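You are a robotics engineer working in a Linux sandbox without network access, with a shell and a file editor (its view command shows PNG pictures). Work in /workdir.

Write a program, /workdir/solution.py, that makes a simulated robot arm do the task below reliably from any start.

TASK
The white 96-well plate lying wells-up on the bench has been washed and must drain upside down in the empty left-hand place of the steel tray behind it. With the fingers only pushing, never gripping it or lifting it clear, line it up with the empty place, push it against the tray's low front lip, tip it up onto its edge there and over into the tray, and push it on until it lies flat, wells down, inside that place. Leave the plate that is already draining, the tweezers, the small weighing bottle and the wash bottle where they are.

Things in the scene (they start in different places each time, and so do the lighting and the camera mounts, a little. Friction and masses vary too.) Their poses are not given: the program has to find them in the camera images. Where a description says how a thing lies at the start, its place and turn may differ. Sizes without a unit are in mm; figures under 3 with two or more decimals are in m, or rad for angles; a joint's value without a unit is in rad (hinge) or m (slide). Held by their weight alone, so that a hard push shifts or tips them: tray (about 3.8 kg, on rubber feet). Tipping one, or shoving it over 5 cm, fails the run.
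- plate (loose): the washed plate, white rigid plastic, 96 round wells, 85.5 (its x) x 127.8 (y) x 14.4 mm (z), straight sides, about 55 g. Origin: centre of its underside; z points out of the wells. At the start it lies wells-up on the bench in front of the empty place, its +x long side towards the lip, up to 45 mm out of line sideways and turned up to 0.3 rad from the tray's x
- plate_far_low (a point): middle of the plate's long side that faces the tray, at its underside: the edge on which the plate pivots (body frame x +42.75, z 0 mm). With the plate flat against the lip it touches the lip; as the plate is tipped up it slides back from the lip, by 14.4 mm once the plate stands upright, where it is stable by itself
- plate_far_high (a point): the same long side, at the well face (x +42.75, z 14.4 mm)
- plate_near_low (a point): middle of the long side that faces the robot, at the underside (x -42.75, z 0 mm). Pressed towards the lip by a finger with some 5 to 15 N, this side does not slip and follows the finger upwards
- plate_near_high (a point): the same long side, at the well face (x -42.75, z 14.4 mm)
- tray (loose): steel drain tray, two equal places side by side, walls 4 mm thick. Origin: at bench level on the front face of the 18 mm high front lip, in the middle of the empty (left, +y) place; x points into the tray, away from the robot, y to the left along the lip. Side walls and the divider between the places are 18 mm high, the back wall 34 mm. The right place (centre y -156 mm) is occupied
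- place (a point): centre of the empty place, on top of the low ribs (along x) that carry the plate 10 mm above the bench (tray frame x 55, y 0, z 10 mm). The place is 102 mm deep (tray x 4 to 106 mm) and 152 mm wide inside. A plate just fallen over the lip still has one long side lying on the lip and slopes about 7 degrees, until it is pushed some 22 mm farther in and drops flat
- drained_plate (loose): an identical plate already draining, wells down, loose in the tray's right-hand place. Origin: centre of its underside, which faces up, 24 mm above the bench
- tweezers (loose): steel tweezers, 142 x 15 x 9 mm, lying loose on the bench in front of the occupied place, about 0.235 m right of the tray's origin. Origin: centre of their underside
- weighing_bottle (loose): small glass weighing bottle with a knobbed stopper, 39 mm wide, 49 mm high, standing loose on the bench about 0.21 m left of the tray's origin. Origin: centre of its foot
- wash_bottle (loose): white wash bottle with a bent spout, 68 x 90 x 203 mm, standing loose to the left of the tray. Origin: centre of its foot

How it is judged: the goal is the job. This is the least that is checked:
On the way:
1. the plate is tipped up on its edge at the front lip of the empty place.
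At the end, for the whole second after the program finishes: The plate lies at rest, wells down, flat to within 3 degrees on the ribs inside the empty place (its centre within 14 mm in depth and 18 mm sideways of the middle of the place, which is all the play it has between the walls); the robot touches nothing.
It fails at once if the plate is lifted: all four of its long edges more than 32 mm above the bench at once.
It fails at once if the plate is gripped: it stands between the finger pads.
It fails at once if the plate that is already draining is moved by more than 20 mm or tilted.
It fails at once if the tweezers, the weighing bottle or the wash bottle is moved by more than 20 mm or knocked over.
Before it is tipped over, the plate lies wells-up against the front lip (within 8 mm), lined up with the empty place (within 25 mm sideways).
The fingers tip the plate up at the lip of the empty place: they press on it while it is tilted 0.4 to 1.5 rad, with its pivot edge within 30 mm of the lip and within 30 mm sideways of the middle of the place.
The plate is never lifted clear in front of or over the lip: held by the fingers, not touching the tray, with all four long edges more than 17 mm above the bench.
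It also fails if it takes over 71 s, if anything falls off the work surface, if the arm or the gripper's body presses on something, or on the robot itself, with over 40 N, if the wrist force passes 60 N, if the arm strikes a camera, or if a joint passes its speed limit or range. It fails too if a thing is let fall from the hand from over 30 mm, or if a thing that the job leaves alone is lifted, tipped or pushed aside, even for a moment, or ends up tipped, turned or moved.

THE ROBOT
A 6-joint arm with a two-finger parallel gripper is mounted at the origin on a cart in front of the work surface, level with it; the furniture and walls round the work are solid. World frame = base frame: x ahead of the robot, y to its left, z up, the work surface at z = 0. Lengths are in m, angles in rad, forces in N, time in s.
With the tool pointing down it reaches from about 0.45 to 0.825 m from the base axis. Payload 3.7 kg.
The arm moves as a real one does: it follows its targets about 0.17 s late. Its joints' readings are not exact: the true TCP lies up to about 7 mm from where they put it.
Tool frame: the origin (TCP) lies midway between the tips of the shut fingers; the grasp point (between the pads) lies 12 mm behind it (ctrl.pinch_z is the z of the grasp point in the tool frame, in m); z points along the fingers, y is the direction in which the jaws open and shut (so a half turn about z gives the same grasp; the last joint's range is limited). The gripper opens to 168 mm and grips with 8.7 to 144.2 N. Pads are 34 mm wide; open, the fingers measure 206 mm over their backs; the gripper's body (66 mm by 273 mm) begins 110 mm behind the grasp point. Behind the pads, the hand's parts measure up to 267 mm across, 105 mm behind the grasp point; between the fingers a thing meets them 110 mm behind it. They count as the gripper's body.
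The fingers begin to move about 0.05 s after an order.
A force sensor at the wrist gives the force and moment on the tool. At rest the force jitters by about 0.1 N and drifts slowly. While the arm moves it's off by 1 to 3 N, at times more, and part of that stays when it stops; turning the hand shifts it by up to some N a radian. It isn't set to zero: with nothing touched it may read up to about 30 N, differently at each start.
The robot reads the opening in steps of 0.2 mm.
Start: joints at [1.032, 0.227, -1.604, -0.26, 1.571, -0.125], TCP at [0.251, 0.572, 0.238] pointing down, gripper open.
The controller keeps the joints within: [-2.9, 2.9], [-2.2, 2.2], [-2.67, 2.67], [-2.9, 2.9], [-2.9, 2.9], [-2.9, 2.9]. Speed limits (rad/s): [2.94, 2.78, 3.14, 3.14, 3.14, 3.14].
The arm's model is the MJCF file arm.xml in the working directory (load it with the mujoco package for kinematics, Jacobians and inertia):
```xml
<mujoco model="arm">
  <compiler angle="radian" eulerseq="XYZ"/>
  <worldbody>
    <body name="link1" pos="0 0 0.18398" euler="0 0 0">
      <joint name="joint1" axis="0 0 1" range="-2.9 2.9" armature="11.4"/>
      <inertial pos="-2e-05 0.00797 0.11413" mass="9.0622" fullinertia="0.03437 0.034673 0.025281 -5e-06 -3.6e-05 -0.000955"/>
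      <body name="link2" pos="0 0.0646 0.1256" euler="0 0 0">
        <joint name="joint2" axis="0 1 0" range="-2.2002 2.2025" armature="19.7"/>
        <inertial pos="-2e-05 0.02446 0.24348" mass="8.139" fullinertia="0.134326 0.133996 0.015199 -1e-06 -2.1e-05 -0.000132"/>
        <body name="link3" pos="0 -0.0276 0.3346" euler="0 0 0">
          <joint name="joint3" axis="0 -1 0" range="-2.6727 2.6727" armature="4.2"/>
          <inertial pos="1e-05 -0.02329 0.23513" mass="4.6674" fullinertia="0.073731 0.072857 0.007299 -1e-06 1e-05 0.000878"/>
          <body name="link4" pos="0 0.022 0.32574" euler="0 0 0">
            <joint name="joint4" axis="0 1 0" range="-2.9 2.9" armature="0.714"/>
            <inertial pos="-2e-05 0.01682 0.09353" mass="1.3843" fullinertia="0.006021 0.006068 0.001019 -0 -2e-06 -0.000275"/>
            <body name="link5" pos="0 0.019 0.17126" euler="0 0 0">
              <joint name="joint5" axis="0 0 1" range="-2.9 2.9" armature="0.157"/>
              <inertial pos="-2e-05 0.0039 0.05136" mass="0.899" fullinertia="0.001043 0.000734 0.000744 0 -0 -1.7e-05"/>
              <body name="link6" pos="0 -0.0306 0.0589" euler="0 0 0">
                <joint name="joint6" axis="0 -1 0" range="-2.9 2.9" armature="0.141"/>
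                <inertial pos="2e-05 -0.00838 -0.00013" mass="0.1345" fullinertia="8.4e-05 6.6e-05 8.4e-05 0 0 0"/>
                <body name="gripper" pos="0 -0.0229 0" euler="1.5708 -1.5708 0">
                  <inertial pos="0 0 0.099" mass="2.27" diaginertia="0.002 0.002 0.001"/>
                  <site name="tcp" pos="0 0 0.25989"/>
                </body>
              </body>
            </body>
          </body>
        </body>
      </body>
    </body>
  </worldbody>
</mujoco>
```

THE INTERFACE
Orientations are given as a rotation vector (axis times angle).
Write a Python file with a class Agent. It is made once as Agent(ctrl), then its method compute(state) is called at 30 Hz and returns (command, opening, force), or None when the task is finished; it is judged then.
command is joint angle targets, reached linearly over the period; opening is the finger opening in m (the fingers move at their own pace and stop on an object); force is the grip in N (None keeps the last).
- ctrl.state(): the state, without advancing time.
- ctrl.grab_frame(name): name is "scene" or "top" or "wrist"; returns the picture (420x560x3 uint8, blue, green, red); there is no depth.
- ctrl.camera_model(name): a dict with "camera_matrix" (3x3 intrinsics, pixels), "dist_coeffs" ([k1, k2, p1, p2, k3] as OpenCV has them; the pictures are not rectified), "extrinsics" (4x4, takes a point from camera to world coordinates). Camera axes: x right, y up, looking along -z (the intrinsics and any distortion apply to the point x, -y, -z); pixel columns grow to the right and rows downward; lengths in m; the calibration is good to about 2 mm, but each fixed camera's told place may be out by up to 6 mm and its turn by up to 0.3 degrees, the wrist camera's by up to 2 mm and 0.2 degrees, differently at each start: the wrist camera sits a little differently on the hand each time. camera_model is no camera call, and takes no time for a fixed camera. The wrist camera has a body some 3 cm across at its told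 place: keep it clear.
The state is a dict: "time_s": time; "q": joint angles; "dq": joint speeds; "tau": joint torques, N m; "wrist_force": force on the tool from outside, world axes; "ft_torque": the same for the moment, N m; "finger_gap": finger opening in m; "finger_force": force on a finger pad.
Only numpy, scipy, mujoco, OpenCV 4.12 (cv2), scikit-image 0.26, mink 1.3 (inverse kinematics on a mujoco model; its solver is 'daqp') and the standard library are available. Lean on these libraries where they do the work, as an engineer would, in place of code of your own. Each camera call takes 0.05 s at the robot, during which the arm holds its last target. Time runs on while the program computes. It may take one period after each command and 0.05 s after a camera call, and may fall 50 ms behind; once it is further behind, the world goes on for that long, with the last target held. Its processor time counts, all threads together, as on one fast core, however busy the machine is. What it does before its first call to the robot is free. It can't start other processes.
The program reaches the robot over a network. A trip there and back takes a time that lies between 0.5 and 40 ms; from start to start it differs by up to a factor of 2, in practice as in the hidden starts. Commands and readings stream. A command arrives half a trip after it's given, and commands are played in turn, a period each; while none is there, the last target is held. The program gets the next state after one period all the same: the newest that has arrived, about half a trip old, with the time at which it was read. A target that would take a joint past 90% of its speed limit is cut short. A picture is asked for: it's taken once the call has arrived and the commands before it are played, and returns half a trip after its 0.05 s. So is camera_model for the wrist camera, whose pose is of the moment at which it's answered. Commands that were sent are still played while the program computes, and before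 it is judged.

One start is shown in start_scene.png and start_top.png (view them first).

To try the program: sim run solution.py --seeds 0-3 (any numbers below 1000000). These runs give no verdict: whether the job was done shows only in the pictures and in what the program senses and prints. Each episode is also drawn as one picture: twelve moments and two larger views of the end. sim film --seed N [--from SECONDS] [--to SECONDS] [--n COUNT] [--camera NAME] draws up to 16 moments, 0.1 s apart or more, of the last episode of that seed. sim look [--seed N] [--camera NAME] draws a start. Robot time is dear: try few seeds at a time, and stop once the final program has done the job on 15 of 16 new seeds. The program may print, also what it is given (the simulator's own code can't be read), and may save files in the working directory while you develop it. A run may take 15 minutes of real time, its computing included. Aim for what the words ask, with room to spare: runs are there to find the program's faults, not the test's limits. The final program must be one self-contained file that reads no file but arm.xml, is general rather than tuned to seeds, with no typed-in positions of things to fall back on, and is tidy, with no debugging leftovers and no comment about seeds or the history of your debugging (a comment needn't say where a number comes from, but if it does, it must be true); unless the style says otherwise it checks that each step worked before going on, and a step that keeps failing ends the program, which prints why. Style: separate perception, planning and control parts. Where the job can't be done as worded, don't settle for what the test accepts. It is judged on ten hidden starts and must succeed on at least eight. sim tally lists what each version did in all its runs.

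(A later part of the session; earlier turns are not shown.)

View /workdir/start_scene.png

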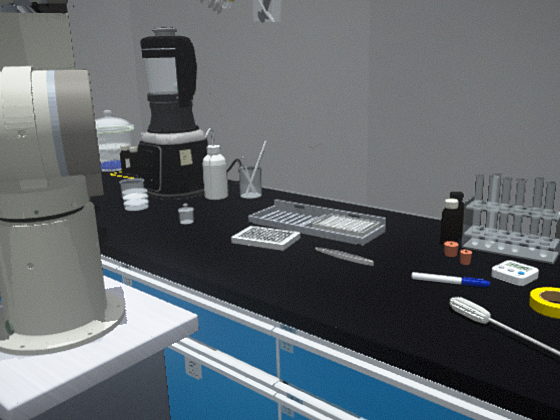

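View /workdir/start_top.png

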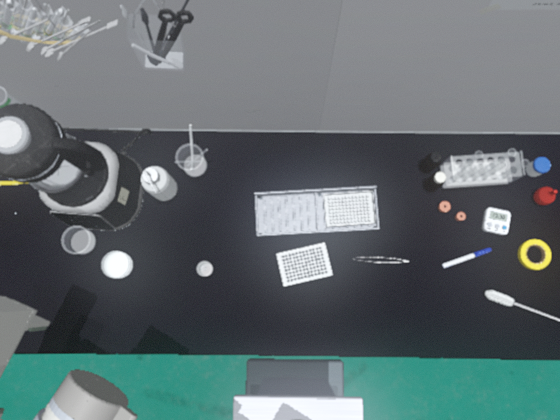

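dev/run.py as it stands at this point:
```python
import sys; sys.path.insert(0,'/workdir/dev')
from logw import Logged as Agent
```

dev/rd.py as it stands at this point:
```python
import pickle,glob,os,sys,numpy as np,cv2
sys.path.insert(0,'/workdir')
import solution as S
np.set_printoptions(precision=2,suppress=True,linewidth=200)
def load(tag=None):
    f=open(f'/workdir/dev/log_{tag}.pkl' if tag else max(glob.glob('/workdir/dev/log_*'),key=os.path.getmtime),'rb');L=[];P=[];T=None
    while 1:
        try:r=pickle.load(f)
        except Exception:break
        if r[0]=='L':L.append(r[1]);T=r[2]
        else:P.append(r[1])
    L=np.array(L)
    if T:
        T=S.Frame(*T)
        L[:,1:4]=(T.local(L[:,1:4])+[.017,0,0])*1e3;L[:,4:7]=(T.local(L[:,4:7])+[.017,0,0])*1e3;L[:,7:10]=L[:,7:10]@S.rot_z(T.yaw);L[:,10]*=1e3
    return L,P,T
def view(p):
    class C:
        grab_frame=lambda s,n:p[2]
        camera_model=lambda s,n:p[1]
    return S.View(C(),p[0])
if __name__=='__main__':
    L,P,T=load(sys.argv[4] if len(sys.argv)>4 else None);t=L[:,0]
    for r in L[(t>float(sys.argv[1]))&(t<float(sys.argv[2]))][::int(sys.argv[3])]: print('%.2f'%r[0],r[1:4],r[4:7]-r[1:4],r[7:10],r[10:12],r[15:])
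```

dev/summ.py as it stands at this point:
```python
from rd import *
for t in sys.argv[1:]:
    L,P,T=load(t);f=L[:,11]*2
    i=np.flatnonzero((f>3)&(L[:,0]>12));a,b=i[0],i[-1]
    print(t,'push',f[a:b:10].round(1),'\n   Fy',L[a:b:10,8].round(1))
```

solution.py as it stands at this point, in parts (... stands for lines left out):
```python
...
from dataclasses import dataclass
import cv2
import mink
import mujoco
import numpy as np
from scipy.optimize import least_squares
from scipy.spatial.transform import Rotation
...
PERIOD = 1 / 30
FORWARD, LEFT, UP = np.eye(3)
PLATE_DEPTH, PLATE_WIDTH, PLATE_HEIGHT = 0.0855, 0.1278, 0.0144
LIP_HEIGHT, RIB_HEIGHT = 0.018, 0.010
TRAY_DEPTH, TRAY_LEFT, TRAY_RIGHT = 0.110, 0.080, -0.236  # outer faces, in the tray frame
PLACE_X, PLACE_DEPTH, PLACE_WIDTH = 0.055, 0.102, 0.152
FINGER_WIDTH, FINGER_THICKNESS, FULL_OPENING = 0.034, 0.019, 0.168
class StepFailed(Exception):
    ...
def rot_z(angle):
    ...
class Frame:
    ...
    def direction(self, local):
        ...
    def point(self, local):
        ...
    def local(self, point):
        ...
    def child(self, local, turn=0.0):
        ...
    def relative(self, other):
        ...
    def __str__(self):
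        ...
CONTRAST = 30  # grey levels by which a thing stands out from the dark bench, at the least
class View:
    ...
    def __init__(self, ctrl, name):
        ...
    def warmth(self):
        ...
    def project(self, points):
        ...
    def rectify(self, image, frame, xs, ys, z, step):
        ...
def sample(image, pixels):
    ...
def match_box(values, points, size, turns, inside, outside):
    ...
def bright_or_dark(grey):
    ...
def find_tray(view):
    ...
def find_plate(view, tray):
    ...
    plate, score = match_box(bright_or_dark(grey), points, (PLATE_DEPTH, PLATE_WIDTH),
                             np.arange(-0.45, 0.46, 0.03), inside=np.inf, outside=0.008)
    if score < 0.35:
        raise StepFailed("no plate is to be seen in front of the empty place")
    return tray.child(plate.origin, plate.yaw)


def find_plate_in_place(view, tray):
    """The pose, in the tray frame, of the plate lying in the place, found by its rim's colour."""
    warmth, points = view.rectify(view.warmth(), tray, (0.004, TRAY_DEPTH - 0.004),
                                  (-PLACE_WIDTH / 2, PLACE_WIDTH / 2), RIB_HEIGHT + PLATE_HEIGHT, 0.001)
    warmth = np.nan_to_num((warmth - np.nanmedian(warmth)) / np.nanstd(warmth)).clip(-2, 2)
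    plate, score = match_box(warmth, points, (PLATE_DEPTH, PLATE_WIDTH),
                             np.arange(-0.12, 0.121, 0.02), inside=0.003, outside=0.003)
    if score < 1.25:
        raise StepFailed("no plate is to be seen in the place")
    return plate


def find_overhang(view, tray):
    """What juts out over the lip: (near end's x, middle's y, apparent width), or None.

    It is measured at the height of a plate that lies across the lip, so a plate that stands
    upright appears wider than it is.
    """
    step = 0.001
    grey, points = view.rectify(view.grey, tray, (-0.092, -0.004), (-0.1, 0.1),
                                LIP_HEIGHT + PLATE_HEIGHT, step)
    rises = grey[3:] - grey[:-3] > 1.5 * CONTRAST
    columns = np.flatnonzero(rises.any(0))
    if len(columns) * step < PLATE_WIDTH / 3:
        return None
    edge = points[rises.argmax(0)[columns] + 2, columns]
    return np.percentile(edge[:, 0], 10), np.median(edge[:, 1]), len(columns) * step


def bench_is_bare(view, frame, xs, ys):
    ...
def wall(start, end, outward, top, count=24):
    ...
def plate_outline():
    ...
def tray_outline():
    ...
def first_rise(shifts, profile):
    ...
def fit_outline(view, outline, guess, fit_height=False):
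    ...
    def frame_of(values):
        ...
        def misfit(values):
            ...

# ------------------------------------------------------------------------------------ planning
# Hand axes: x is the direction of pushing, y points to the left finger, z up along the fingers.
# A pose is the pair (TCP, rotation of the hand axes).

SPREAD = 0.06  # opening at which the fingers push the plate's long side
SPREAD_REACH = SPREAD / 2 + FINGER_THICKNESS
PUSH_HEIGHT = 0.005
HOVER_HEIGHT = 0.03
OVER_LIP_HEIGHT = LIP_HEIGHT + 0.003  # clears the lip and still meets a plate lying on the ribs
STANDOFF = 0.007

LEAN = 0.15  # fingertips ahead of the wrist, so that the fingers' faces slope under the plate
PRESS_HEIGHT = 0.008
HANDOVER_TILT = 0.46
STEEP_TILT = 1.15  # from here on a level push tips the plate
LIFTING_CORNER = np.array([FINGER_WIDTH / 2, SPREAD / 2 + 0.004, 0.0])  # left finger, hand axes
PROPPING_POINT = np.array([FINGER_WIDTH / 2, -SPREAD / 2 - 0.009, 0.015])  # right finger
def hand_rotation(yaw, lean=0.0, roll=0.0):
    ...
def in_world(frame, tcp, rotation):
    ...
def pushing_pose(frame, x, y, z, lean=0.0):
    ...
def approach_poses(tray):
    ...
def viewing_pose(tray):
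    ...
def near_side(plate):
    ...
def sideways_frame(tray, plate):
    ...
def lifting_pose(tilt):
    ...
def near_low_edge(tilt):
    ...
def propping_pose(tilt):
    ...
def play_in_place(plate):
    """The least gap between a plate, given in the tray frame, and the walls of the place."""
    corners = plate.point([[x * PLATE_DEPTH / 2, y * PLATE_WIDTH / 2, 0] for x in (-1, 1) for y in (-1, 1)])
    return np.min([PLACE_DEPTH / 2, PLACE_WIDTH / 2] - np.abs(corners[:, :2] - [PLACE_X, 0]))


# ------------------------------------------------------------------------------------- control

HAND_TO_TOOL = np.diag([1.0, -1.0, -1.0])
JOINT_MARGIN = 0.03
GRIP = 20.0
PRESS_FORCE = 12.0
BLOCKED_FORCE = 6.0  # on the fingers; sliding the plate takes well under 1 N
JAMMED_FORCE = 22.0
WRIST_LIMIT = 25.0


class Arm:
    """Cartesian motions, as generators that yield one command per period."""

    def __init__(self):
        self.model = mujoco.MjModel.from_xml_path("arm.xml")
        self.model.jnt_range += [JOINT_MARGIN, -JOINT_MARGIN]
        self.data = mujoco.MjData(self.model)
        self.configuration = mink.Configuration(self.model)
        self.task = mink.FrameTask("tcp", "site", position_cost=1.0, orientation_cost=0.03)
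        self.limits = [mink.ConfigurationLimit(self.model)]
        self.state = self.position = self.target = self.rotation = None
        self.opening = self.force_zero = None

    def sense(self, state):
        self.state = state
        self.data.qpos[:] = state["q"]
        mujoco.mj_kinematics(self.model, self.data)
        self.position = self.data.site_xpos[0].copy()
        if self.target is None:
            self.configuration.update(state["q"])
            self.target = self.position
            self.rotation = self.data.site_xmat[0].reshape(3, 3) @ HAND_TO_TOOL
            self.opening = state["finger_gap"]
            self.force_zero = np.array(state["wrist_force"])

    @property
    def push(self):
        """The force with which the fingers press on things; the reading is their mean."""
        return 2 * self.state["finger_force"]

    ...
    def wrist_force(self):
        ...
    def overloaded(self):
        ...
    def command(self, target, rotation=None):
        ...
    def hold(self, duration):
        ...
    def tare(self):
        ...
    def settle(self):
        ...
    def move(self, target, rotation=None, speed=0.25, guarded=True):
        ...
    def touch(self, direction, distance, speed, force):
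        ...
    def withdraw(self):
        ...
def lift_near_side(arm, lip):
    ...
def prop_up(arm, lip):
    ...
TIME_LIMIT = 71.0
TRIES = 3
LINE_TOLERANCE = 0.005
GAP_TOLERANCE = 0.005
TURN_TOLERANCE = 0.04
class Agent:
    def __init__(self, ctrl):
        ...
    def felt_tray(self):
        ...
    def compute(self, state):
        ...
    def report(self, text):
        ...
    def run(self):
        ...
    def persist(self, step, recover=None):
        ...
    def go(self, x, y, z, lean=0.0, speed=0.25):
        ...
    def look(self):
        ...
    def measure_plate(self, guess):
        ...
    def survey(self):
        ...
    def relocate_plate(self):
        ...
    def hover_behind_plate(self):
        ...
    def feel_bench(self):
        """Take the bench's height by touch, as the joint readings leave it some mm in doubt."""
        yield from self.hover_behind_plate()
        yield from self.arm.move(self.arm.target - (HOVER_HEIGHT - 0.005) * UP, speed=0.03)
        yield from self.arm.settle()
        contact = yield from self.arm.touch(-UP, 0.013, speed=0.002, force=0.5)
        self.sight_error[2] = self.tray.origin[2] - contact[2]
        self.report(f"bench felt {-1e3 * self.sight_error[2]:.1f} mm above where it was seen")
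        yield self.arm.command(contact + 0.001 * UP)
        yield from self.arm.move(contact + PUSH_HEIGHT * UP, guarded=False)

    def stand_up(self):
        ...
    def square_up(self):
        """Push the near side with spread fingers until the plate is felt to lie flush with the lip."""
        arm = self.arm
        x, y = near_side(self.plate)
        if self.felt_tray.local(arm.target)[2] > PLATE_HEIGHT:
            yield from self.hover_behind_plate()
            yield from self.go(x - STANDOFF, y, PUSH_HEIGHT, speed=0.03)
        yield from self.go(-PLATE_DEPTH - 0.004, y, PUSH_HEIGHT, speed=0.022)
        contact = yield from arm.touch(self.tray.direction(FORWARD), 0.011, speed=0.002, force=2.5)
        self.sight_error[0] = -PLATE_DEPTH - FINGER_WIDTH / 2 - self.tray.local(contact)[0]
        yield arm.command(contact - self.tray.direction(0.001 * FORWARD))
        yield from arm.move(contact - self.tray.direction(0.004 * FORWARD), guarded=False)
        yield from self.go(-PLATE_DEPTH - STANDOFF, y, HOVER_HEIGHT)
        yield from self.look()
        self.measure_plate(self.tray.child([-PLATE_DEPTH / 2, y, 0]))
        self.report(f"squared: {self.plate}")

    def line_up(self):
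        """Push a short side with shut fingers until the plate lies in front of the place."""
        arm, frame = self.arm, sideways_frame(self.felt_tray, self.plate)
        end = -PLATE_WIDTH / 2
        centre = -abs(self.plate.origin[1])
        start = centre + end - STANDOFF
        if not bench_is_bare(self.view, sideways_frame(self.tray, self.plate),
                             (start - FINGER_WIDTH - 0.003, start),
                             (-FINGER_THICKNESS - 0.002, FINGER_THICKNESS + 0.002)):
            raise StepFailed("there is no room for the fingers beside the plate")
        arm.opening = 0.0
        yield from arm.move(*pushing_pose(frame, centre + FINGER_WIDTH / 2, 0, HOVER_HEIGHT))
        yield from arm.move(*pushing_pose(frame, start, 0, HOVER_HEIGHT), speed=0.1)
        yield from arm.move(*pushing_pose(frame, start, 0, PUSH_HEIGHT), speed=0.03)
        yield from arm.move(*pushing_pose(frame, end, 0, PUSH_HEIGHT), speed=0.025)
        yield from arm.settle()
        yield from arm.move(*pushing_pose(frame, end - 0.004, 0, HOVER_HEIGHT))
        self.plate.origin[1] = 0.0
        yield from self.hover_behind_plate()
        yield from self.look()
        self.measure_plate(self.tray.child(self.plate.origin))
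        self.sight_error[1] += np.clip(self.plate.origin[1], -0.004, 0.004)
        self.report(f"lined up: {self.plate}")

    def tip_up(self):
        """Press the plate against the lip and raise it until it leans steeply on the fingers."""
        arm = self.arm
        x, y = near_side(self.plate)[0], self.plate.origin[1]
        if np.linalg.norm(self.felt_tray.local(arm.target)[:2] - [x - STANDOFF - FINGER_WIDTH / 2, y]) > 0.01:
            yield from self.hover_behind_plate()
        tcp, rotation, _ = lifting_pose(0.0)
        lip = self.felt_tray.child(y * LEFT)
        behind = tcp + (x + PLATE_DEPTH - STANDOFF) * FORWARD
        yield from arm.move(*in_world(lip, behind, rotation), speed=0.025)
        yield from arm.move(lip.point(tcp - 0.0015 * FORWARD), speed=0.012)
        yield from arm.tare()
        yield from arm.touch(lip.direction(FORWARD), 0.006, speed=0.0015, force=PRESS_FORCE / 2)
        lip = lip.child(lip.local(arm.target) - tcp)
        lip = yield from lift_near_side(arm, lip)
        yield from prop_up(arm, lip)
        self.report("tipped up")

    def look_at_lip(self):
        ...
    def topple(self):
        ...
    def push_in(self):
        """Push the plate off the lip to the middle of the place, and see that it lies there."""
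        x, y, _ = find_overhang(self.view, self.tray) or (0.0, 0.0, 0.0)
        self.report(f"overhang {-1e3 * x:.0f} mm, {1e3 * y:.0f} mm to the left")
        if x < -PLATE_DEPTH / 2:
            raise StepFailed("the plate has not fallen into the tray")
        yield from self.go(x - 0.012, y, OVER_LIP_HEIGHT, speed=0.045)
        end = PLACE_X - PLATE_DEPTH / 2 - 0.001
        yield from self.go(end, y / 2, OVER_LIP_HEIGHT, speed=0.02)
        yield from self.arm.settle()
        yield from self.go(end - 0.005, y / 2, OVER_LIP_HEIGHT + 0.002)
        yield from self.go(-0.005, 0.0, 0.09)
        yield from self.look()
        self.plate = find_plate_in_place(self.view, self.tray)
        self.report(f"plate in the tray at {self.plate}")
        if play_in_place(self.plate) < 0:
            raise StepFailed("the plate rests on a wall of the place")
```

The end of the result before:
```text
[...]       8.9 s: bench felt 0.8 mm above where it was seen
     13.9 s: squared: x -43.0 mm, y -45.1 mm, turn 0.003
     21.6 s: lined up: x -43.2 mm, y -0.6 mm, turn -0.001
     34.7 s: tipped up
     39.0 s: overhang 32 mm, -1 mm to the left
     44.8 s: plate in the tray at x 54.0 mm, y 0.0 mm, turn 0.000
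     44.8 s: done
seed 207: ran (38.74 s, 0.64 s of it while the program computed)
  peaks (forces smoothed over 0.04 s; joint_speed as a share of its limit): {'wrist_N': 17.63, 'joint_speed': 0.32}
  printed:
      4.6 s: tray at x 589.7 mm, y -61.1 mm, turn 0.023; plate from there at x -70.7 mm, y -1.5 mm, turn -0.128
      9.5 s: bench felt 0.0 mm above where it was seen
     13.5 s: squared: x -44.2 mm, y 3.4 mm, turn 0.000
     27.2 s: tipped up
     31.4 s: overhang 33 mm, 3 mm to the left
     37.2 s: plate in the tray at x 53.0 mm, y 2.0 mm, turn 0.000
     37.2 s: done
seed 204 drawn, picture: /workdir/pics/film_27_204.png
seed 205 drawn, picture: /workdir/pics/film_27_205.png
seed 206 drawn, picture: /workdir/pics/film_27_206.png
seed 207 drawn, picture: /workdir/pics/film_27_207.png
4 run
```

```bash
cd /workdir; sim run dev/run.py --seeds 201,203 | grep -E "seed|tag|squared|stopped|done"
```

```text
seed 201: ran (53.96 s, 0.83 s of it while the program computed)
    tag 224948943
     14.0 s: squared: x -43.3 mm, y 0.4 mm, turn -0.003
     51.3 s: stopped: no plate is to be seen in the place
seed 203: ran (45.73 s, 0.65 s of it while the program computed)
    tag 224948774
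     12.2 s: squared: x -46.2 mm, y 33.2 mm, turn -0.001
     44.2 s: done
seed 201 drawn, picture: /workdir/pics/film_29_201.png
seed 203 drawn, picture: /workdir/pics/film_29_203.png
```

```bash
cd /workdir/dev; python3 rd.py 7 11.3 3 224948774; python3 summ.py 224948774; python3 -c "
from rd import *
m=S.match_box
def mm(*a,**k):
    r=m(*a,**k);print('   [%s %.2f]'%r);return r
S.match_box=mm
L,P,T=load(224948943);v=view(P[-1])
try:S.find_plate_in_place(v,T)
except: pass
f=lambda im:v.rectify(im,T,(-.005,.115),(-.09,.09),.0244,.0003)[0][::-1,::-1]
cv2.imwrite('a.png',np.hstack([f(v.picture),cv2.cvtColor(f(128+2000*v.warmth()),8)]))"
```

View /workdir/dev/a.png

```text
7.02 [-132.67   34.52    4.13] [0.25 0.09 0.72] [-0.83  0.3  -0.28] [60.02  0.  ] [0.]
7.12 [-132.67   34.52    3.93] [0.11 0.05 0.53] [-0.29  0.32 -0.25] [60.02  0.  ] [0.]
7.22 [-132.67   34.52    3.73] [0.06 0.04 0.47] [-0.49  0.16 -0.08] [60.02  0.  ] [0.]
7.32 [-132.67   34.52    3.53] [0.06 0.04 0.46] [-0.52  0.39 -0.19] [60.02  0.  ] [0.]
7.42 [-132.67   34.52    3.33] [0.06 0.03 0.46] [-0.63  0.59 -0.07] [60.02  0.  ] [0.]
7.52 [-132.67   34.52    3.13] [ 0.07 -0.01  0.45] [-0.8   0.07 -0.17] [60.02  0.  ] [0.]
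7.62 [-132.67   34.52    2.93] [ 0.06 -0.01  0.45] [-0.52  0.21 -0.37] [60.02  0.  ] [0.]
7.72 [-132.67   34.52    2.73] [ 0.06 -0.01  0.44] [-0.66  0.29 -0.24] [60.02  0.  ] [0.]
7.82 [-132.59   34.52    4.  ] [ 0.  0. -1.] [-1.35 -0.8   1.88] [60.02  1.03] [0.]
7.92 [-132.59   34.52    6.  ] [ 0.05  0.03 -3.11] [-7.65 -3.47 12.52] [60.02  6.42] [0.]
8.02 [-132.59   34.52    8.  ] [-0.18 -0.03 -4.9 ] [-0.16  0.14 -0.38] [60.02  0.03] [0.]
8.12 [-132.54   34.52    8.  ] [-0.85 -0.2  -3.52] [-0.22  0.04 -0.62] [60.02  0.  ] [0.]
8.22 [-132.21   34.52    8.  ] [ 0.12  0.15 -0.28] [-0.16 -0.14 -0.03] [60.02  0.  ] [0.]
8.32 [-131.39   34.52    8.  ] [-0.24  0.27  0.81] [-0.57  0.37  0.42] [60.02  0.  ] [0.]
8.42 [-129.98   34.52    8.  ] [-1.97  0.19  0.42] [-0.19  0.25  0.35] [60.02  0.  ] [0.]
8.52 [-127.94   34.52    8.  ] [-3.65  0.12  0.1 ] [-0.27  0.31  0.17] [60.02  0.  ] [0.]
8.62 [-125.27   34.52    8.  ] [-5.    0.13  0.03] [-0.09  0.35  0.32] [60.02  0.  ] [0.]
8.72 [-122.06   34.52    8.  ] [-6.26  0.06  0.01] [-0.13 -0.19 -0.16] [60.02  0.  ] [0.]
8.82 [-118.41   34.52    8.  ] [-7.82 -0.13 -0.29] [-0.87  0.32  0.22] [60.02  0.  ] [0.]
8.92 [-114.45   34.52    8.  ] [-9.84 -0.52 -1.15] [-1.92  0.22 -0.5 ] [60.02  0.17] [0.]
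9.02 [-110.36   34.52    8.  ] [-9.2  -0.16 -0.3 ] [-0.42  0.46 -0.2 ] [60.02  0.03] [0.]
9.12 [-106.3    34.52    8.  ] [-8.87  0.03  0.16] [-1.44  0.22 -0.32] [60.02  0.1 ] [0.]
9.22 [-102.43   34.52    8.  ] [-8.68  0.05  0.2 ] [-0.6   0.06 -0.43] [60.02  0.13] [0.]
9.32 [-98.91  34.52   8.  ] [-8.24  0.05  0.12] [-0.83  0.23 -0.68] [60.02  0.24] [0.]
9.42 [-95.87  34.52   8.  ] [-7.47  0.02  0.04] [-1.68  0.56  0.24] [60.02  0.26] [0.]
9.52 [-93.4   34.52   8.  ] [-6.39  0.02  0.  ] [-0.91  0.59  0.3 ] [60.02  0.26] [0.]
9.62 [-91.57  34.52   8.  ] [-5.11  0.01 -0.01] [-0.66 -0.24 -0.48] [60.02  0.24] [0.]
9.72 [-90.37  34.52   8.  ] [-3.75  0.   -0.01] [-0.92  0.67 -0.28] [60.02  0.2 ] [0.]
9.82 [-89.73  34.52   8.  ] [-2.44  0.   -0.02] [-0.32 -0.01 -0.39] [60.02  0.16] [0.]
9.92 [-89.52  34.52   8.  ] [-1.31  0.   -0.02] [-0.32  0.35 -0.45] [60.02  0.12] [0.]
10.02 [-89.43  34.52   8.  ] [-0.62  0.01 -0.01] [-0.73  0.45 -0.83] [60.02  0.1 ] [0.]
10.12 [-89.23  34.52   8.  ] [-0.47  0.01  0.  ] [-0.85  0.27 -0.65] [60.02  0.1 ] [0.]
10.22 [-89.03  34.52   8.  ] [-0.49  0.03  0.02] [-0.55 -0.09 -0.95] [60.02  0.1 ] [0.]
10.32 [-88.83  34.52   8.  ] [-0.48  0.03  0.04] [-0.81  0.05 -0.48] [60.02  0.1 ] [0.]
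10.42 [-88.63  34.52   8.  ] [-0.46  0.03  0.03] [-0.9  -0.08 -0.48] [60.02  0.15] [0.]
10.52 [-88.43  34.52   8.  ] [-0.46  0.02  0.02] [-0.98  0.07 -0.41] [60.02  0.23] [0.]
10.62 [-88.23  34.52   8.  ] [-0.45  0.02  0.01] [-1.36 -0.2  -0.39] [60.02  0.26] [0.]
10.72 [-88.03  34.52   8.  ] [-0.45  0.02  0.01] [-0.87 -0.21 -0.34] [60.02  0.25] [0.]
10.82 [-87.83  34.52   8.  ] [-0.45  0.02  0.01] [-1.01 -0.19 -0.21] [60.02  0.25] [0.]
10.92 [-87.63  34.52   8.  ] [-0.45  0.01 -0.  ] [-0.97  0.05 -0.18] [60.02  0.28] [0.]
11.02 [-87.43  34.52   8.  ] [-0.53  0.01 -0.04] [-2.81 -0.02  1.34] [60.02  1.01] [0.]
11.12 [-89.02  34.52   7.91] [ 1.14  0.   -0.02] [-4.33 -0.46  2.56] [60.02  1.79] [0.]
11.22 [-91.28  34.52   7.91] [ 3.44  0.01 -0.06] [-4.55 -0.35  2.28] [60.02  1.93] [0.]
224948774 push [ 3.4  9.7  9.7  8.   8.8  9.7 10.7 11.4 11.8 12.2 12.5 12.6 12.5 12.4 12.3 12.2 12.1 12.  12.1 12.3 12.6  6.1  4.2  4.4] 
   Fy [-0.3 -1.6 -0.8 -0.9 -1.4 -1.3 -1.8 -1.  -0.9 -0.5 -0.6 -0.1  0.2  0.4  0.1  0.8  0.1  0.6  0.4  0.9  0.5 -0.3  0.1  0.1]
   [x 54.0 mm, y 0.0 mm, turn 0.000 1.22]
[ WARN:0@0.801] global loadsave.cpp:1063 imwrite_ Unsupported depth image for selected encoder is fallbacked to CV_8U.
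```

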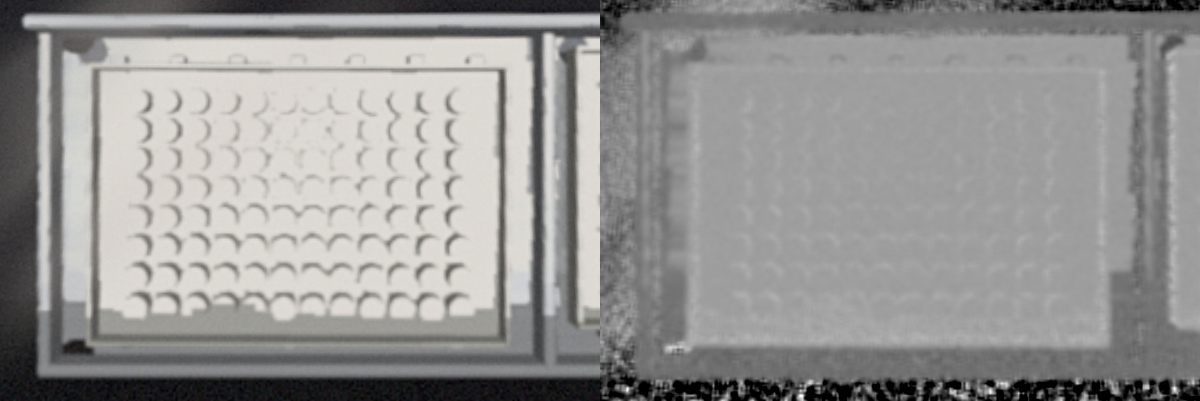

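```bash
cd /workdir/dev; python3 rd.py 11.2 12.3 2 224948774; echo;  python3 rd.py 20.3 25.6 5 224948774; python3 -c "
from rd import *
L,P,T=load(224948774)
o=[]
for k in (1,2,3):
    v=view(P[k]);o.append(v.rectify(v.picture,T,(-.11,.04),(-.10,.11),.016,.0004)[0][::-1,::-1])
    try:print(T.relative(S.fit_outline(v,S.tray_outline(),T)))
    except Exception as e: print(e)
cv2.imwrite('a.png',np.hstack(o))"
```

View /workdir/dev/a.png

```text
11.22 [-91.28  34.52   7.91] [ 3.44  0.01 -0.06] [-4.55 -0.35  2.28] [60.02  1.93] [0.]
11.28 [-91.91  34.52   7.91] [ 3.92 -0.04 -0.1 ] [-0.67  0.19  0.46] [60.02  0.15] [0.]
11.35 [-91.98  34.52   8.5 ] [ 3.14 -0.24 -0.81] [-0.08  0.09 -0.13] [60.02  0.  ] [0.]
11.42 [-92.34  34.52  11.54] [ 2.06 -0.45 -4.01] [-0.58  0.06 -0.64] [60.02  0.  ] [0.]
11.48 [-93.01  34.52  17.14] [ 1.69 -0.44 -9.5 ] [-1.25  0.04 -1.13] [60.02  0.  ] [0.]
11.55 [-93.8   34.52  23.77] [  1.94  -0.34 -15.38] [-0.13  0.34 -0.94] [60.02  0.  ] [0.]
11.62 [-94.47  34.52  29.37] [  1.24  -0.47 -19.34] [-0.52 -0.16 -1.21] [60.02  0.  ] [0.]
11.68 [-94.84  34.52  32.41] [  0.61  -0.51 -18.25] [-0.91 -0.08 -1.77] [60.02  0.  ] [0.]
11.75 [-94.91  34.52  33.  ] [  0.79  -0.28 -12.4 ] [-1.33  0.59 -0.95] [60.02  0.  ] [0.]
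11.82 [-94.91  34.52  33.  ] [ 1.56  0.09 -5.55] [-0.66 -0.38  1.21] [60.02  0.  ] [0.]
11.88 [-94.91  34.52  33.  ] [ 2.28  0.41 -0.45] [-0.6   0.6   1.52] [60.02  0.  ] [0.]
11.95 [-94.91  34.52  33.  ] [2.16 0.47 1.52] [-0.02  0.36  0.79] [60.02  0.  ] [0.]
12.02 [-94.91  34.52  33.  ] [1.07 0.23 0.94] [-0.64  0.28 -0.14] [60.02  0.  ] [0.]
12.08 [-94.91  34.52  33.  ] [ 0.08 -0.01 -0.08] [-0.05  0.32 -0.52] [60.02  0.  ] [0.]
12.15 [-94.9   34.52  33.  ] [-0.5  -0.15 -0.73] [ 0.03  0.46 -0.55] [60.02  0.  ] [0.]

20.31 [-99.86   0.86   8.93] [ 0.63 -0.48  5.78] [-0.51  0.23  0.14] [60.02  0.  ] [0.]
20.48 [-99.88   0.88   8.46] [-0.19  0.02  1.05] [-0.3   0.94 -0.04] [60.02  0.  ] [0.]
20.64 [-98.73   0.88   8.46] [-0.98  0.15  0.14] [-0.47  0.13 -0.01] [60.02  0.  ] [0.]
20.81 [-95.39   0.88   8.46] [-2.8   0.32  0.97] [-0.19  0.24  0.27] [60.02  0.  ] [0.]
20.98 [-92.05   0.88   8.46] [-3.82  0.17  0.56] [-0.69  0.58 -0.2 ] [60.02  0.  ] [0.]
21.14 [-90.9    0.88   8.46] [-2.25 -0.08 -0.32] [-0.95 -0.09 -0.38] [60.02  0.  ] [0.]
21.31 [-90.89   0.88   8.46] [-0.56 -0.15 -0.53] [-0.69  0.09 -0.15] [60.02  0.  ] [0.]
21.48 [-90.89   0.88   8.46] [ 0.14  0.05 -0.04] [-0.81  0.21 -0.08] [60.02  0.  ] [0.]
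21.64 [-90.64   0.88   8.46] [0.02 0.11 0.08] [ 0.11  0.02 -0.14] [60.02  0.  ] [0.]
21.81 [-90.39   0.88   8.46] [0.02 0.18 0.2 ] [-0.14 -0.07  0.14] [60.02  0.08] [0.]
21.98 [-90.14   0.88   8.46] [-0.11  0.14  0.03] [-0.04  0.11  0.28] [60.02  0.16] [0.]
22.14 [-89.89   0.88   8.46] [-0.15  0.11 -0.03] [-0.03  0.37  0.2 ] [60.02  0.14] [0.]
22.31 [-89.64   0.88   8.46] [-0.15  0.09 -0.03] [-0.01  0.27 -0.01] [60.02  0.12] [0.]
22.48 [-89.39   0.88   8.46] [-0.15  0.07 -0.03] [ 0.19  0.18 -0.4 ] [60.02  0.1 ] [0.]
22.64 [-89.14   0.88   8.46] [-0.15  0.07 -0.03] [ 0.2   0.14 -0.01] [60.02  0.08] [0.]
22.81 [-88.89   0.88   8.46] [-0.16  0.07 -0.03] [0.15 0.23 0.06] [60.02  0.08] [0.]
22.98 [-88.64   0.88   8.46] [-0.16  0.07 -0.03] [0.21 0.52 0.09] [60.02  0.08] [0.]
23.14 [-88.39   0.88   8.46] [-0.16  0.08 -0.03] [ 0.39  0.27 -0.08] [60.02  0.08] [0.]
23.31 [-88.14   0.88   8.46] [-0.16  0.08 -0.03] [ 0.21  0.34 -0.36] [60.02  0.08] [0.]
23.48 [-87.89   0.88   8.46] [-0.16  0.08 -0.03] [ 0.02  0.41 -0.36] [60.02  0.08] [0.]
23.64 [-87.64   0.88   8.46] [-0.16  0.07 -0.03] [ 0.34  0.11 -0.28] [60.02  0.08] [0.]
23.81 [-87.39   0.88   8.46] [-0.17  0.08 -0.03] [ 0.26  0.32 -0.31] [60.02  0.08] [0.]
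23.98 [-87.14   0.88   8.46] [-0.18  0.08 -0.04] [-0.17  0.22 -0.38] [60.02  0.17] [0.]
24.14 [-86.89   0.88   8.46] [-0.26  0.1  -0.1 ] [-1.6   0.16  0.32] [60.02  0.88] [0.]
24.31 [-86.64   0.88   8.46] [-0.35  0.12 -0.17] [-4.38 -0.74  1.94] [60.02  2.39] [0.]
24.48 [-86.39   0.82   8.51] [-0.46  0.21 -0.29] [-8.24 -1.4   4.16] [60.02  4.25] [0.]
24.64 [-86.38   0.72   8.69] [-0.42  0.33 -0.57] [-10.4   -1.7    6.57] [60.02  5.17] [0.]
24.81 [-86.35   0.63   8.99] [-0.45  0.41 -0.88] [-10.36  -1.54   6.44] [60.02  5.27] [0.]
24.98 [-86.15   0.59   9.41] [-0.68  0.44 -1.24] [-7.88 -0.45  2.83] [60.02  4.07] [0.]
25.14 [-85.89   0.56   9.96] [-0.97  0.3  -1.57] [-6.87 -0.75 -0.48] [60.02  3.53] [0.]
25.31 [-85.69   0.52  10.63] [-1.12  0.23 -1.92] [-7.46 -0.81 -0.53] [60.02  3.93] [0.]
25.48 [-85.66   0.45  11.43] [-1.12  0.21 -2.22] [-8.34 -1.38 -0.35] [60.02  4.33] [0.]
x 0.0 mm, y -0.0 mm, turn -0.000
too little of an outline shows in the picture
too little of an outline shows in the picture
[ WARN:0@0.684] global loadsave.cpp:1063 imwrite_ Unsupported depth image for selected encoder is fallbacked to CV_8U.
```

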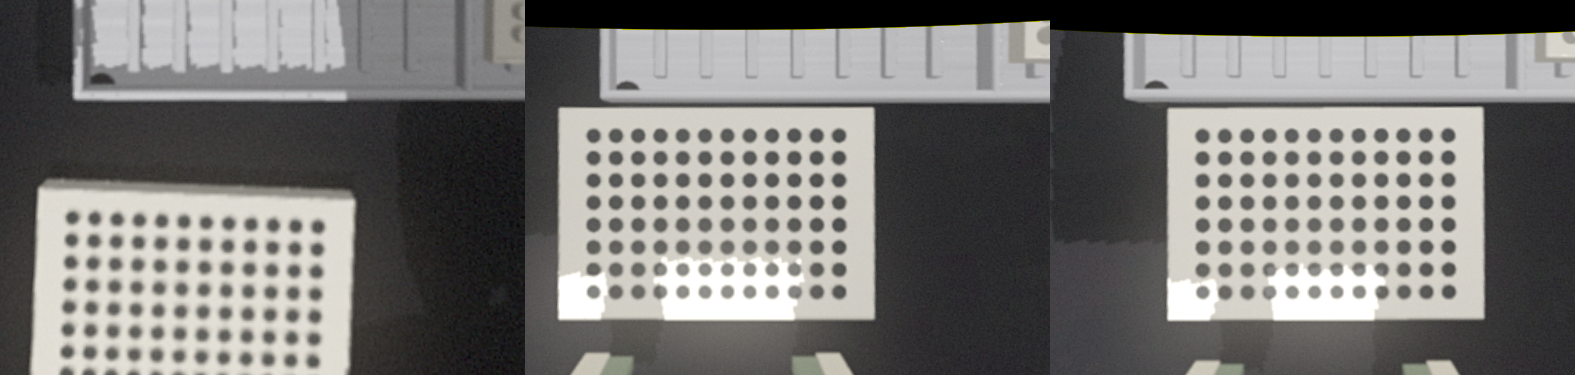

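```bash
cd /workdir; python3 - <<'E'
s=open('solution.py').read()
def rep(a,b):
    global s
    assert s.count(a)==1,(a,s.count(a))
    s=s.replace(a,b)
a=s.index('def find_plate_in_place');b=s.index('def find_overhang')
s=s[:a]+'''def find_plate_in_place(view, tray):
    """The pose, in the tray frame, of the plate lying wells down in the place.

    It is found by its rim, which is warmer in colour than the steel and has a dark inner wall.
    """
    thin_dark = cv2.morphologyEx(np.log1p(view.grey), cv2.MORPH_BLACKHAT, np.ones((5, 5), np.uint8))
    rim = 0.0
    for cue in (view.warmth(), thin_dark):
        values, points = view.rectify(cue, tray, (0.004, TRAY_DEPTH - 0.004),
                                      (-PLACE_WIDTH / 2, PLACE_WIDTH / 2), RIB_HEIGHT + PLATE_HEIGHT, 0.001)
        rim = rim + np.nan_to_num((values - np.nanmedian(values)) / np.nanstd(values)).clip(-2, 2)
    plate, score = match_box(rim, points, (PLATE_DEPTH, PLATE_WIDTH),
                             np.arange(-0.12, 0.121, 0.02), inside=0.003, outside=0.003)
    if score < 1.5:
        raise StepFailed("no plate is to be seen in the place")
    return plate


'''+s[b:]
rep("PUSH_HEIGHT = 0.005\n","PUSH_HEIGHT = 0.005\nPUSH_RISE = 0.003  # the fingers rise as they push, lest their friction pin the plate to the bench\n")
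rep('''        yield from self.go(-PLATE_DEPTH - 0.004, y, PUSH_HEIGHT, speed=0.022)
        contact = yield from arm.touch(self.tray.direction(FORWARD), 0.011, speed=0.002, force=2.5)
        self.sight_error[0] = -PLATE_DEPTH - FINGER_WIDTH / 2 - self.tray.local(contact)[0]
        yield arm.command(contact - self.tray.direction(0.001 * FORWARD))
        yield from arm.move(contact - self.tray.direction(0.004 * FORWARD), guarded=False)
''','''        yield from self.go(-PLATE_DEPTH - 0.004, y, PUSH_HEIGHT + PUSH_RISE, speed=0.022)
        forward = self.tray.direction(FORWARD)
        contact = yield from arm.touch(forward + 0.2 * UP, 0.011, speed=0.002, force=3.0)
        yield arm.command(contact - 0.001 * forward)
        yield from arm.move(contact - 0.004 * forward, guarded=False)
''')
rep('''        self.report(f"squared''','''        self.sight_error[0] = near_side(self.plate)[0] - self.tray.local(contact)[0] - FINGER_WIDTH / 2
        self.report(f"squared''')
rep("pushing_pose(frame, end, 0, PUSH_HEIGHT), speed=0.025)\n        yield from arm.settle()\n        yield from arm.move(*pushing_pose(frame, end - 0.004, 0, HOVER_HEIGHT))",
    "pushing_pose(frame, end, 0, PUSH_HEIGHT + PUSH_RISE), speed=0.025)\n        yield from arm.settle()\n        yield from arm.move(*pushing_pose(frame, end - 0.004, 0, PUSH_HEIGHT + PUSH_RISE))\n        yield from arm.move(*pushing_pose(frame, end - STANDOFF, 0, HOVER_HEIGHT))")
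rep("0.006, speed=0.0015","0.008, speed=0.0015")
rep('''    @property
    def push(self):''','''    @property
    def fingertip_drop(self):
        """How far the lowest corner of the fingertips hangs below the TCP."""
        slopes = np.abs(self.data.site_xmat[0].reshape(3, 3)[2, :2])
        return slopes @ [FINGER_WIDTH / 2, self.state["finger_gap"] / 2 + FINGER_THICKNESS]

    @property
    def push(self):''')
rep("self.tray.origin[2] - contact[2]\n","self.tray.origin[2] - (contact[2] - self.arm.fingertip_drop)\n")
rep('''        self.report(f"overhang {-1e3 * x:.0f} mm, {1e3 * y:.0f} mm to the left")''','''        self.report(f"the plate juts {1e3 * abs(x):.0f} mm out over the lip")''')
rep('''        self.model.jnt_range += [JOINT_MARGIN, -JOINT_MARGIN]
''','''        self.model.jnt_range += [JOINT_MARGIN, -JOINT_MARGIN]
''')
rep('''        self.task = mink.FrameTask(''','''        # Close to the base the elbow reaches its limit; the hand's tilt then gives way, not its place.
        self.task = mink.FrameTask(''')
rep('''        if np.linalg.norm(self.felt_tray.local(arm.target)[:2] - [x - STANDOFF - FINGER_WIDTH / 2, y]) > 0.01:
''','''        if np.linalg.norm(arm.target - pushing_pose(self.felt_tray, x - STANDOFF, y, HOVER_HEIGHT)[0]) > 0.01:
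''')
open('solution.py','w').write(s)
E
cd dev; python3 -c "
from rd import *
m=S.match_box
def mm(*a,**k):
    r=m(*a,**k);print('   [%s %.2f]'%r,end='');return r
S.match_box=mm
for t in (224124161,224124104,224123984,224319510,224327973,224327970,224328195,224630586,224630593,224948943,224948774):
    L,P,T=load(t)
    for k in (-1,1):
        try:S.find_plate_in_place(view(P[k]),T)
        except S.StepFailed: print('X',end='')
    print()
"
```

```text
   [x 54.0 mm, y 2.0 mm, turn 0.000 3.24]   [x 47.0 mm, y 11.0 mm, turn 0.000 1.68]
   [x 55.0 mm, y -3.0 mm, turn 0.000 2.56]   [x 47.0 mm, y -10.0 mm, turn 0.000 1.32]X
   [x 54.0 mm, y 1.0 mm, turn 0.000 2.77]   [x 46.0 mm, y 11.0 mm, turn 0.000 1.20]X
   [x 54.0 mm, y -5.0 mm, turn 0.000 2.99]   [x 47.0 mm, y 12.0 mm, turn 0.000 1.69]
   [x 55.0 mm, y -4.0 mm, turn 0.000 2.58]   [x 58.0 mm, y -10.0 mm, turn 0.000 0.74]X
   [x 56.0 mm, y 0.0 mm, turn 0.000 2.56]   [x 47.0 mm, y -10.0 mm, turn 0.000 0.95]X
   [x 55.0 mm, y -2.0 mm, turn 0.000 2.81]   [x 55.0 mm, y 11.0 mm, turn 0.000 0.85]X
   [x 54.0 mm, y -3.0 mm, turn 0.000 2.85]   [x 47.0 mm, y -11.0 mm, turn 0.000 2.21]
   [x 55.0 mm, y -1.0 mm, turn 0.000 3.29]   [x 47.0 mm, y -10.0 mm, turn 0.000 1.75]
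   [x 54.0 mm, y 0.0 mm, turn 0.000 2.28]   [x 60.0 mm, y -10.0 mm, turn 0.000 0.92]X
   [x 51.0 mm, y -1.0 mm, turn 0.000 2.19]   [x 47.0 mm, y -10.0 mm, turn 0.000 1.00]X
```

```bash
cd /workdir; python3 - <<'E'
s=open('solution.py').read()
a='''        values, points = view.rectify(cue, tray, (0.004, TRAY_DEPTH - 0.004),
                                      (-PLACE_WIDTH / 2, PLACE_WIDTH / 2), RIB_HEIGHT + PLATE_HEIGHT, 0.001)
'''
assert a in s
s=s.replace(a,'''        values, points = view.rectify(cue, tray, (PLACE_X - depth, PLACE_X + depth), (-width, width),
                                      RIB_HEIGHT + PLATE_HEIGHT, 0.001)
''').replace('''    rim = 0.0
''','''    depth, width = PLACE_DEPTH / 2 - 0.004, PLACE_WIDTH / 2 - 0.006  # leaves out the walls' dark lines
    rim = 0.0
''')
open('solution.py','w').write(s)
E
cd dev; python3 -c "
from rd import *
m=S.match_box
def mm(*a,**k):
    r=m(*a,**k);print('   [%s %.2f]'%r,end='');return r
S.match_box=mm
for t in (224124161,224124104,224123984,224319510,224327973,224327970,224328195,224630586,224630593,224948943,224948774):
    L,P,T=load(t)
    for k in (-1,1):
        try:S.find_plate_in_place(view(P[k]),T)
        except S.StepFailed: print('X',end='')
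    print()
"
```

```text
   [x 54.0 mm, y 2.0 mm, turn 0.000 3.33]   [x 50.0 mm, y 12.0 mm, turn 0.000 0.65]X
   [x 55.0 mm, y -3.0 mm, turn 0.000 2.73]   [x 50.0 mm, y 5.0 mm, turn 0.000 0.65]X
   [x 54.0 mm, y 1.0 mm, turn 0.000 2.99]   [x 50.0 mm, y 11.0 mm, turn 0.000 0.66]X
   [x 54.0 mm, y -5.0 mm, turn 0.000 3.09]   [x 54.0 mm, y 12.0 mm, turn 0.000 0.66]X
   [x 55.0 mm, y -4.0 mm, turn 0.000 2.58]   [x 56.0 mm, y -5.0 mm, turn 0.000 0.50]X
   [x 56.0 mm, y 0.0 mm, turn 0.000 2.64]   [x 55.0 mm, y -10.0 mm, turn 0.000 0.53]X
   [x 55.0 mm, y -2.0 mm, turn 0.000 3.06]   [x 55.0 mm, y -10.0 mm, turn 0.000 0.83]X
   [x 54.0 mm, y -3.0 mm, turn 0.000 2.81]   [x 59.0 mm, y -11.0 mm, turn 0.000 1.00]X
   [x 55.0 mm, y -1.0 mm, turn 0.000 3.36]   [x 54.0 mm, y -10.0 mm, turn 0.000 0.74]X
   [x 54.0 mm, y 0.0 mm, turn 0.000 2.52]   [x 59.0 mm, y -10.0 mm, turn 0.000 0.45]X
   [x 51.0 mm, y -1.0 mm, turn 0.000 2.19]   [x 55.0 mm, y -10.0 mm, turn -0.020 0.51]X
```

```bash
cd /workdir; md5sum solution.py; sim run solution.py --seeds 300-303 | tee dev/r1.txt | grep -v drawn; sim run solution.py --seeds 304-307 | tee dev/r2.txt | grep -v drawn
```

```text
e89d2560c374d7f46dd4d02094588cc0  solution.py
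seed 300: ran (44.12 s, 0.61 s of it while the program computed)
  peaks (forces smoothed over 0.04 s; joint_speed as a share of its limit): {'wrist_N': 13.0, 'joint_speed': 0.69}
  printed:
      4.2 s: tray at x 588.3 mm, y 79.1 mm, turn -0.139; plate from there at x -72.2 mm, y 29.7 mm, turn 0.116
      8.8 s: bench felt 0.9 mm above where it was seen
     12.8 s: squared: x -46.4 mm, y 24.7 mm, turn -0.000
     19.8 s: lined up: x -46.6 mm, y -1.2 mm, turn -0.001
     32.5 s: tipped up
     36.8 s: the plate juts 34 mm out over the lip
     42.6 s: plate in the tray at x 55.0 mm, y -3.0 mm, turn 0.000
     42.6 s: done
seed 301: ran (44.43 s, 0.65 s of it while the program computed)
  peaks (forces smoothed over 0.04 s; joint_speed as a share of its limit): {'wrist_N': 15.04, 'joint_speed': 0.71}
  printed:
      4.4 s: tray at x 601.6 mm, y 9.5 mm, turn 0.200; plate from there at x -69.6 mm, y 21.2 mm, turn -0.275
      8.8 s: bench felt 1.2 mm above where it was seen
     13.0 s: squared: x -46.5 mm, y 29.1 mm, turn 0.001
     20.2 s: lined up: x -46.8 mm, y 1.2 mm, turn 0.000
     32.9 s: tipped up
     37.1 s: the plate juts 34 mm out over the lip
     42.9 s: plate in the tray at x 55.0 mm, y -1.0 mm, turn 0.000
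     42.9 s: done
seed 302: ran (62.72 s, 0.82 s of it while the program computed)
  peaks (forces smoothed over 0.04 s; joint_speed as a share of its limit): {'wrist_N': 14.38, 'joint_speed': 0.69}
  printed:
      4.4 s: tray at x 617.5 mm, y 20.1 mm, turn 0.013; plate from there at x -83.9 mm, y -22.5 mm, turn 0.125
      9.3 s: bench felt 0.1 mm above where it was seen
     16.1 s: squared: x -43.1 mm, y -27.7 mm, turn -0.001
     23.2 s: lined up: x -43.3 mm, y -1.3 mm, turn -0.001
     35.8 s: tipped up
     40.0 s: the plate juts 33 mm out over the lip
     45.8 s: trying again: no plate is to be seen in the place
     48.1 s: the plate juts 0 mm out over the lip
     52.9 s: trying again: no plate is to be seen in the place
     55.2 s: the plate juts 0 mm out over the lip
     60.0 s: stopped: no plate is to be seen in the place
seed 303: ran (46.36 s, 0.44 s of it while the program computed)
  peaks (forces smoothed over 0.04 s; joint_speed as a share of its limit): {'wrist_N': 14.66, 'joint_speed': 0.7}
  printed:
      4.3 s: tray at x 548.0 mm, y -45.5 mm, turn -0.127; plate from there at x -70.4 mm, y -34.7 mm, turn 0.203
      9.2 s: bench felt 0.2 mm above where it was seen
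     14.3 s: squared: x -42.8 mm, y -42.3 mm, turn -0.001
     22.0 s: lined up: x -43.2 mm, y -2.2 mm, turn -0.001
     34.8 s: tipped up
     39.0 s: the plate juts 33 mm out over the lip
     44.8 s: plate in the tray at x 55.0 mm, y -2.0 mm, turn 0.000
     44.8 s: done
4 run
seed 304: ran (44.08 s, 0.64 s of it while the program computed)
  peaks (forces smoothed over 0.04 s; joint_speed as a share of its limit): {'wrist_N': 12.42, 'joint_speed': 0.71}
  printed:
      4.2 s: tray at x 537.7 mm, y 75.7 mm, turn 0.048; plate from there at x -83.3 mm, y 26.2 mm, turn -0.296
      8.3 s: bench felt 1.0 mm above where it was seen
     12.2 s: squared: x -46.2 mm, y 35.8 mm, turn -0.000
     19.7 s: lined up: x -46.1 mm, y 1.3 mm, turn -0.002
     32.5 s: tipped up
     36.7 s: the plate juts 33 mm out over the lip
     42.5 s: plate in the tray at x 54.0 mm, y 0.0 mm, turn 0.000
     42.5 s: done
seed 305: ran (43.91 s, 0.66 s of it while the program computed)
  peaks (forces smoothed over 0.04 s; joint_speed as a share of its limit): {'wrist_N': 14.03, 'joint_speed': 0.71}
  printed:
      4.4 s: tray at x 566.9 mm, y 12.7 mm, turn 0.013; plate from there at x -86.6 mm, y 10.7 mm, turn 0.010
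      8.4 s: bench felt 2.1 mm above where it was seen
     12.8 s: squared: x -45.6 mm, y 9.9 mm, turn 0.002
     19.4 s: lined up: x -45.8 mm, y -0.2 mm, turn 0.001
     32.4 s: tipped up
     36.6 s: the plate juts 32 mm out over the lip
     42.4 s: plate in the tray at x 54.0 mm, y -1.0 mm, turn 0.000
     42.4 s: done
seed 306: ran (45.2 s, 0.73 s of it while the program computed)
  peaks (forces smoothed over 0.04 s; joint_speed as a share of its limit): {'wrist_N': 16.97, 'joint_speed': 0.72}
  printed:
      4.4 s: tray at x 567.6 mm, y 13.0 mm, turn 0.165; plate from there at x -67.3 mm, y 31.4 mm, turn -0.289
      9.0 s: bench felt 1.0 mm above where it was seen
     13.2 s: squared: x -46.3 mm, y 38.8 mm, turn -0.000
     20.7 s: lined up: x -46.5 mm, y -0.5 mm, turn -0.001
     33.6 s: tipped up
     37.9 s: the plate juts 34 mm out over the lip
     43.7 s: plate in the tray at x 54.0 mm, y -2.0 mm, turn 0.000
     43.7 s: done
seed 307: ran (47.68 s, 0.66 s of it while the program computed)
  peaks (forces smoothed over 0.04 s; joint_speed as a share of its limit): {'wrist_N': 14.29, 'joint_speed': 0.67}
  printed:
      4.5 s: tray at x 573.2 mm, y -15.6 mm, turn 0.191; plate from there at x -82.5 mm, y -33.6 mm, turn 0.201
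      9.5 s: bench felt 0.2 mm above where it was seen
     15.2 s: squared: x -42.6 mm, y -40.9 mm, turn 0.002
     23.0 s: lined up: x -43.0 mm, y -2.6 mm, turn 0.003
     36.0 s: tipped up
     40.2 s: the plate juts 34 mm out over the lip
     46.1 s: plate in the tray at x 55.0 mm, y -2.0 mm, turn 0.000
     46.1 s: done
4 run
```

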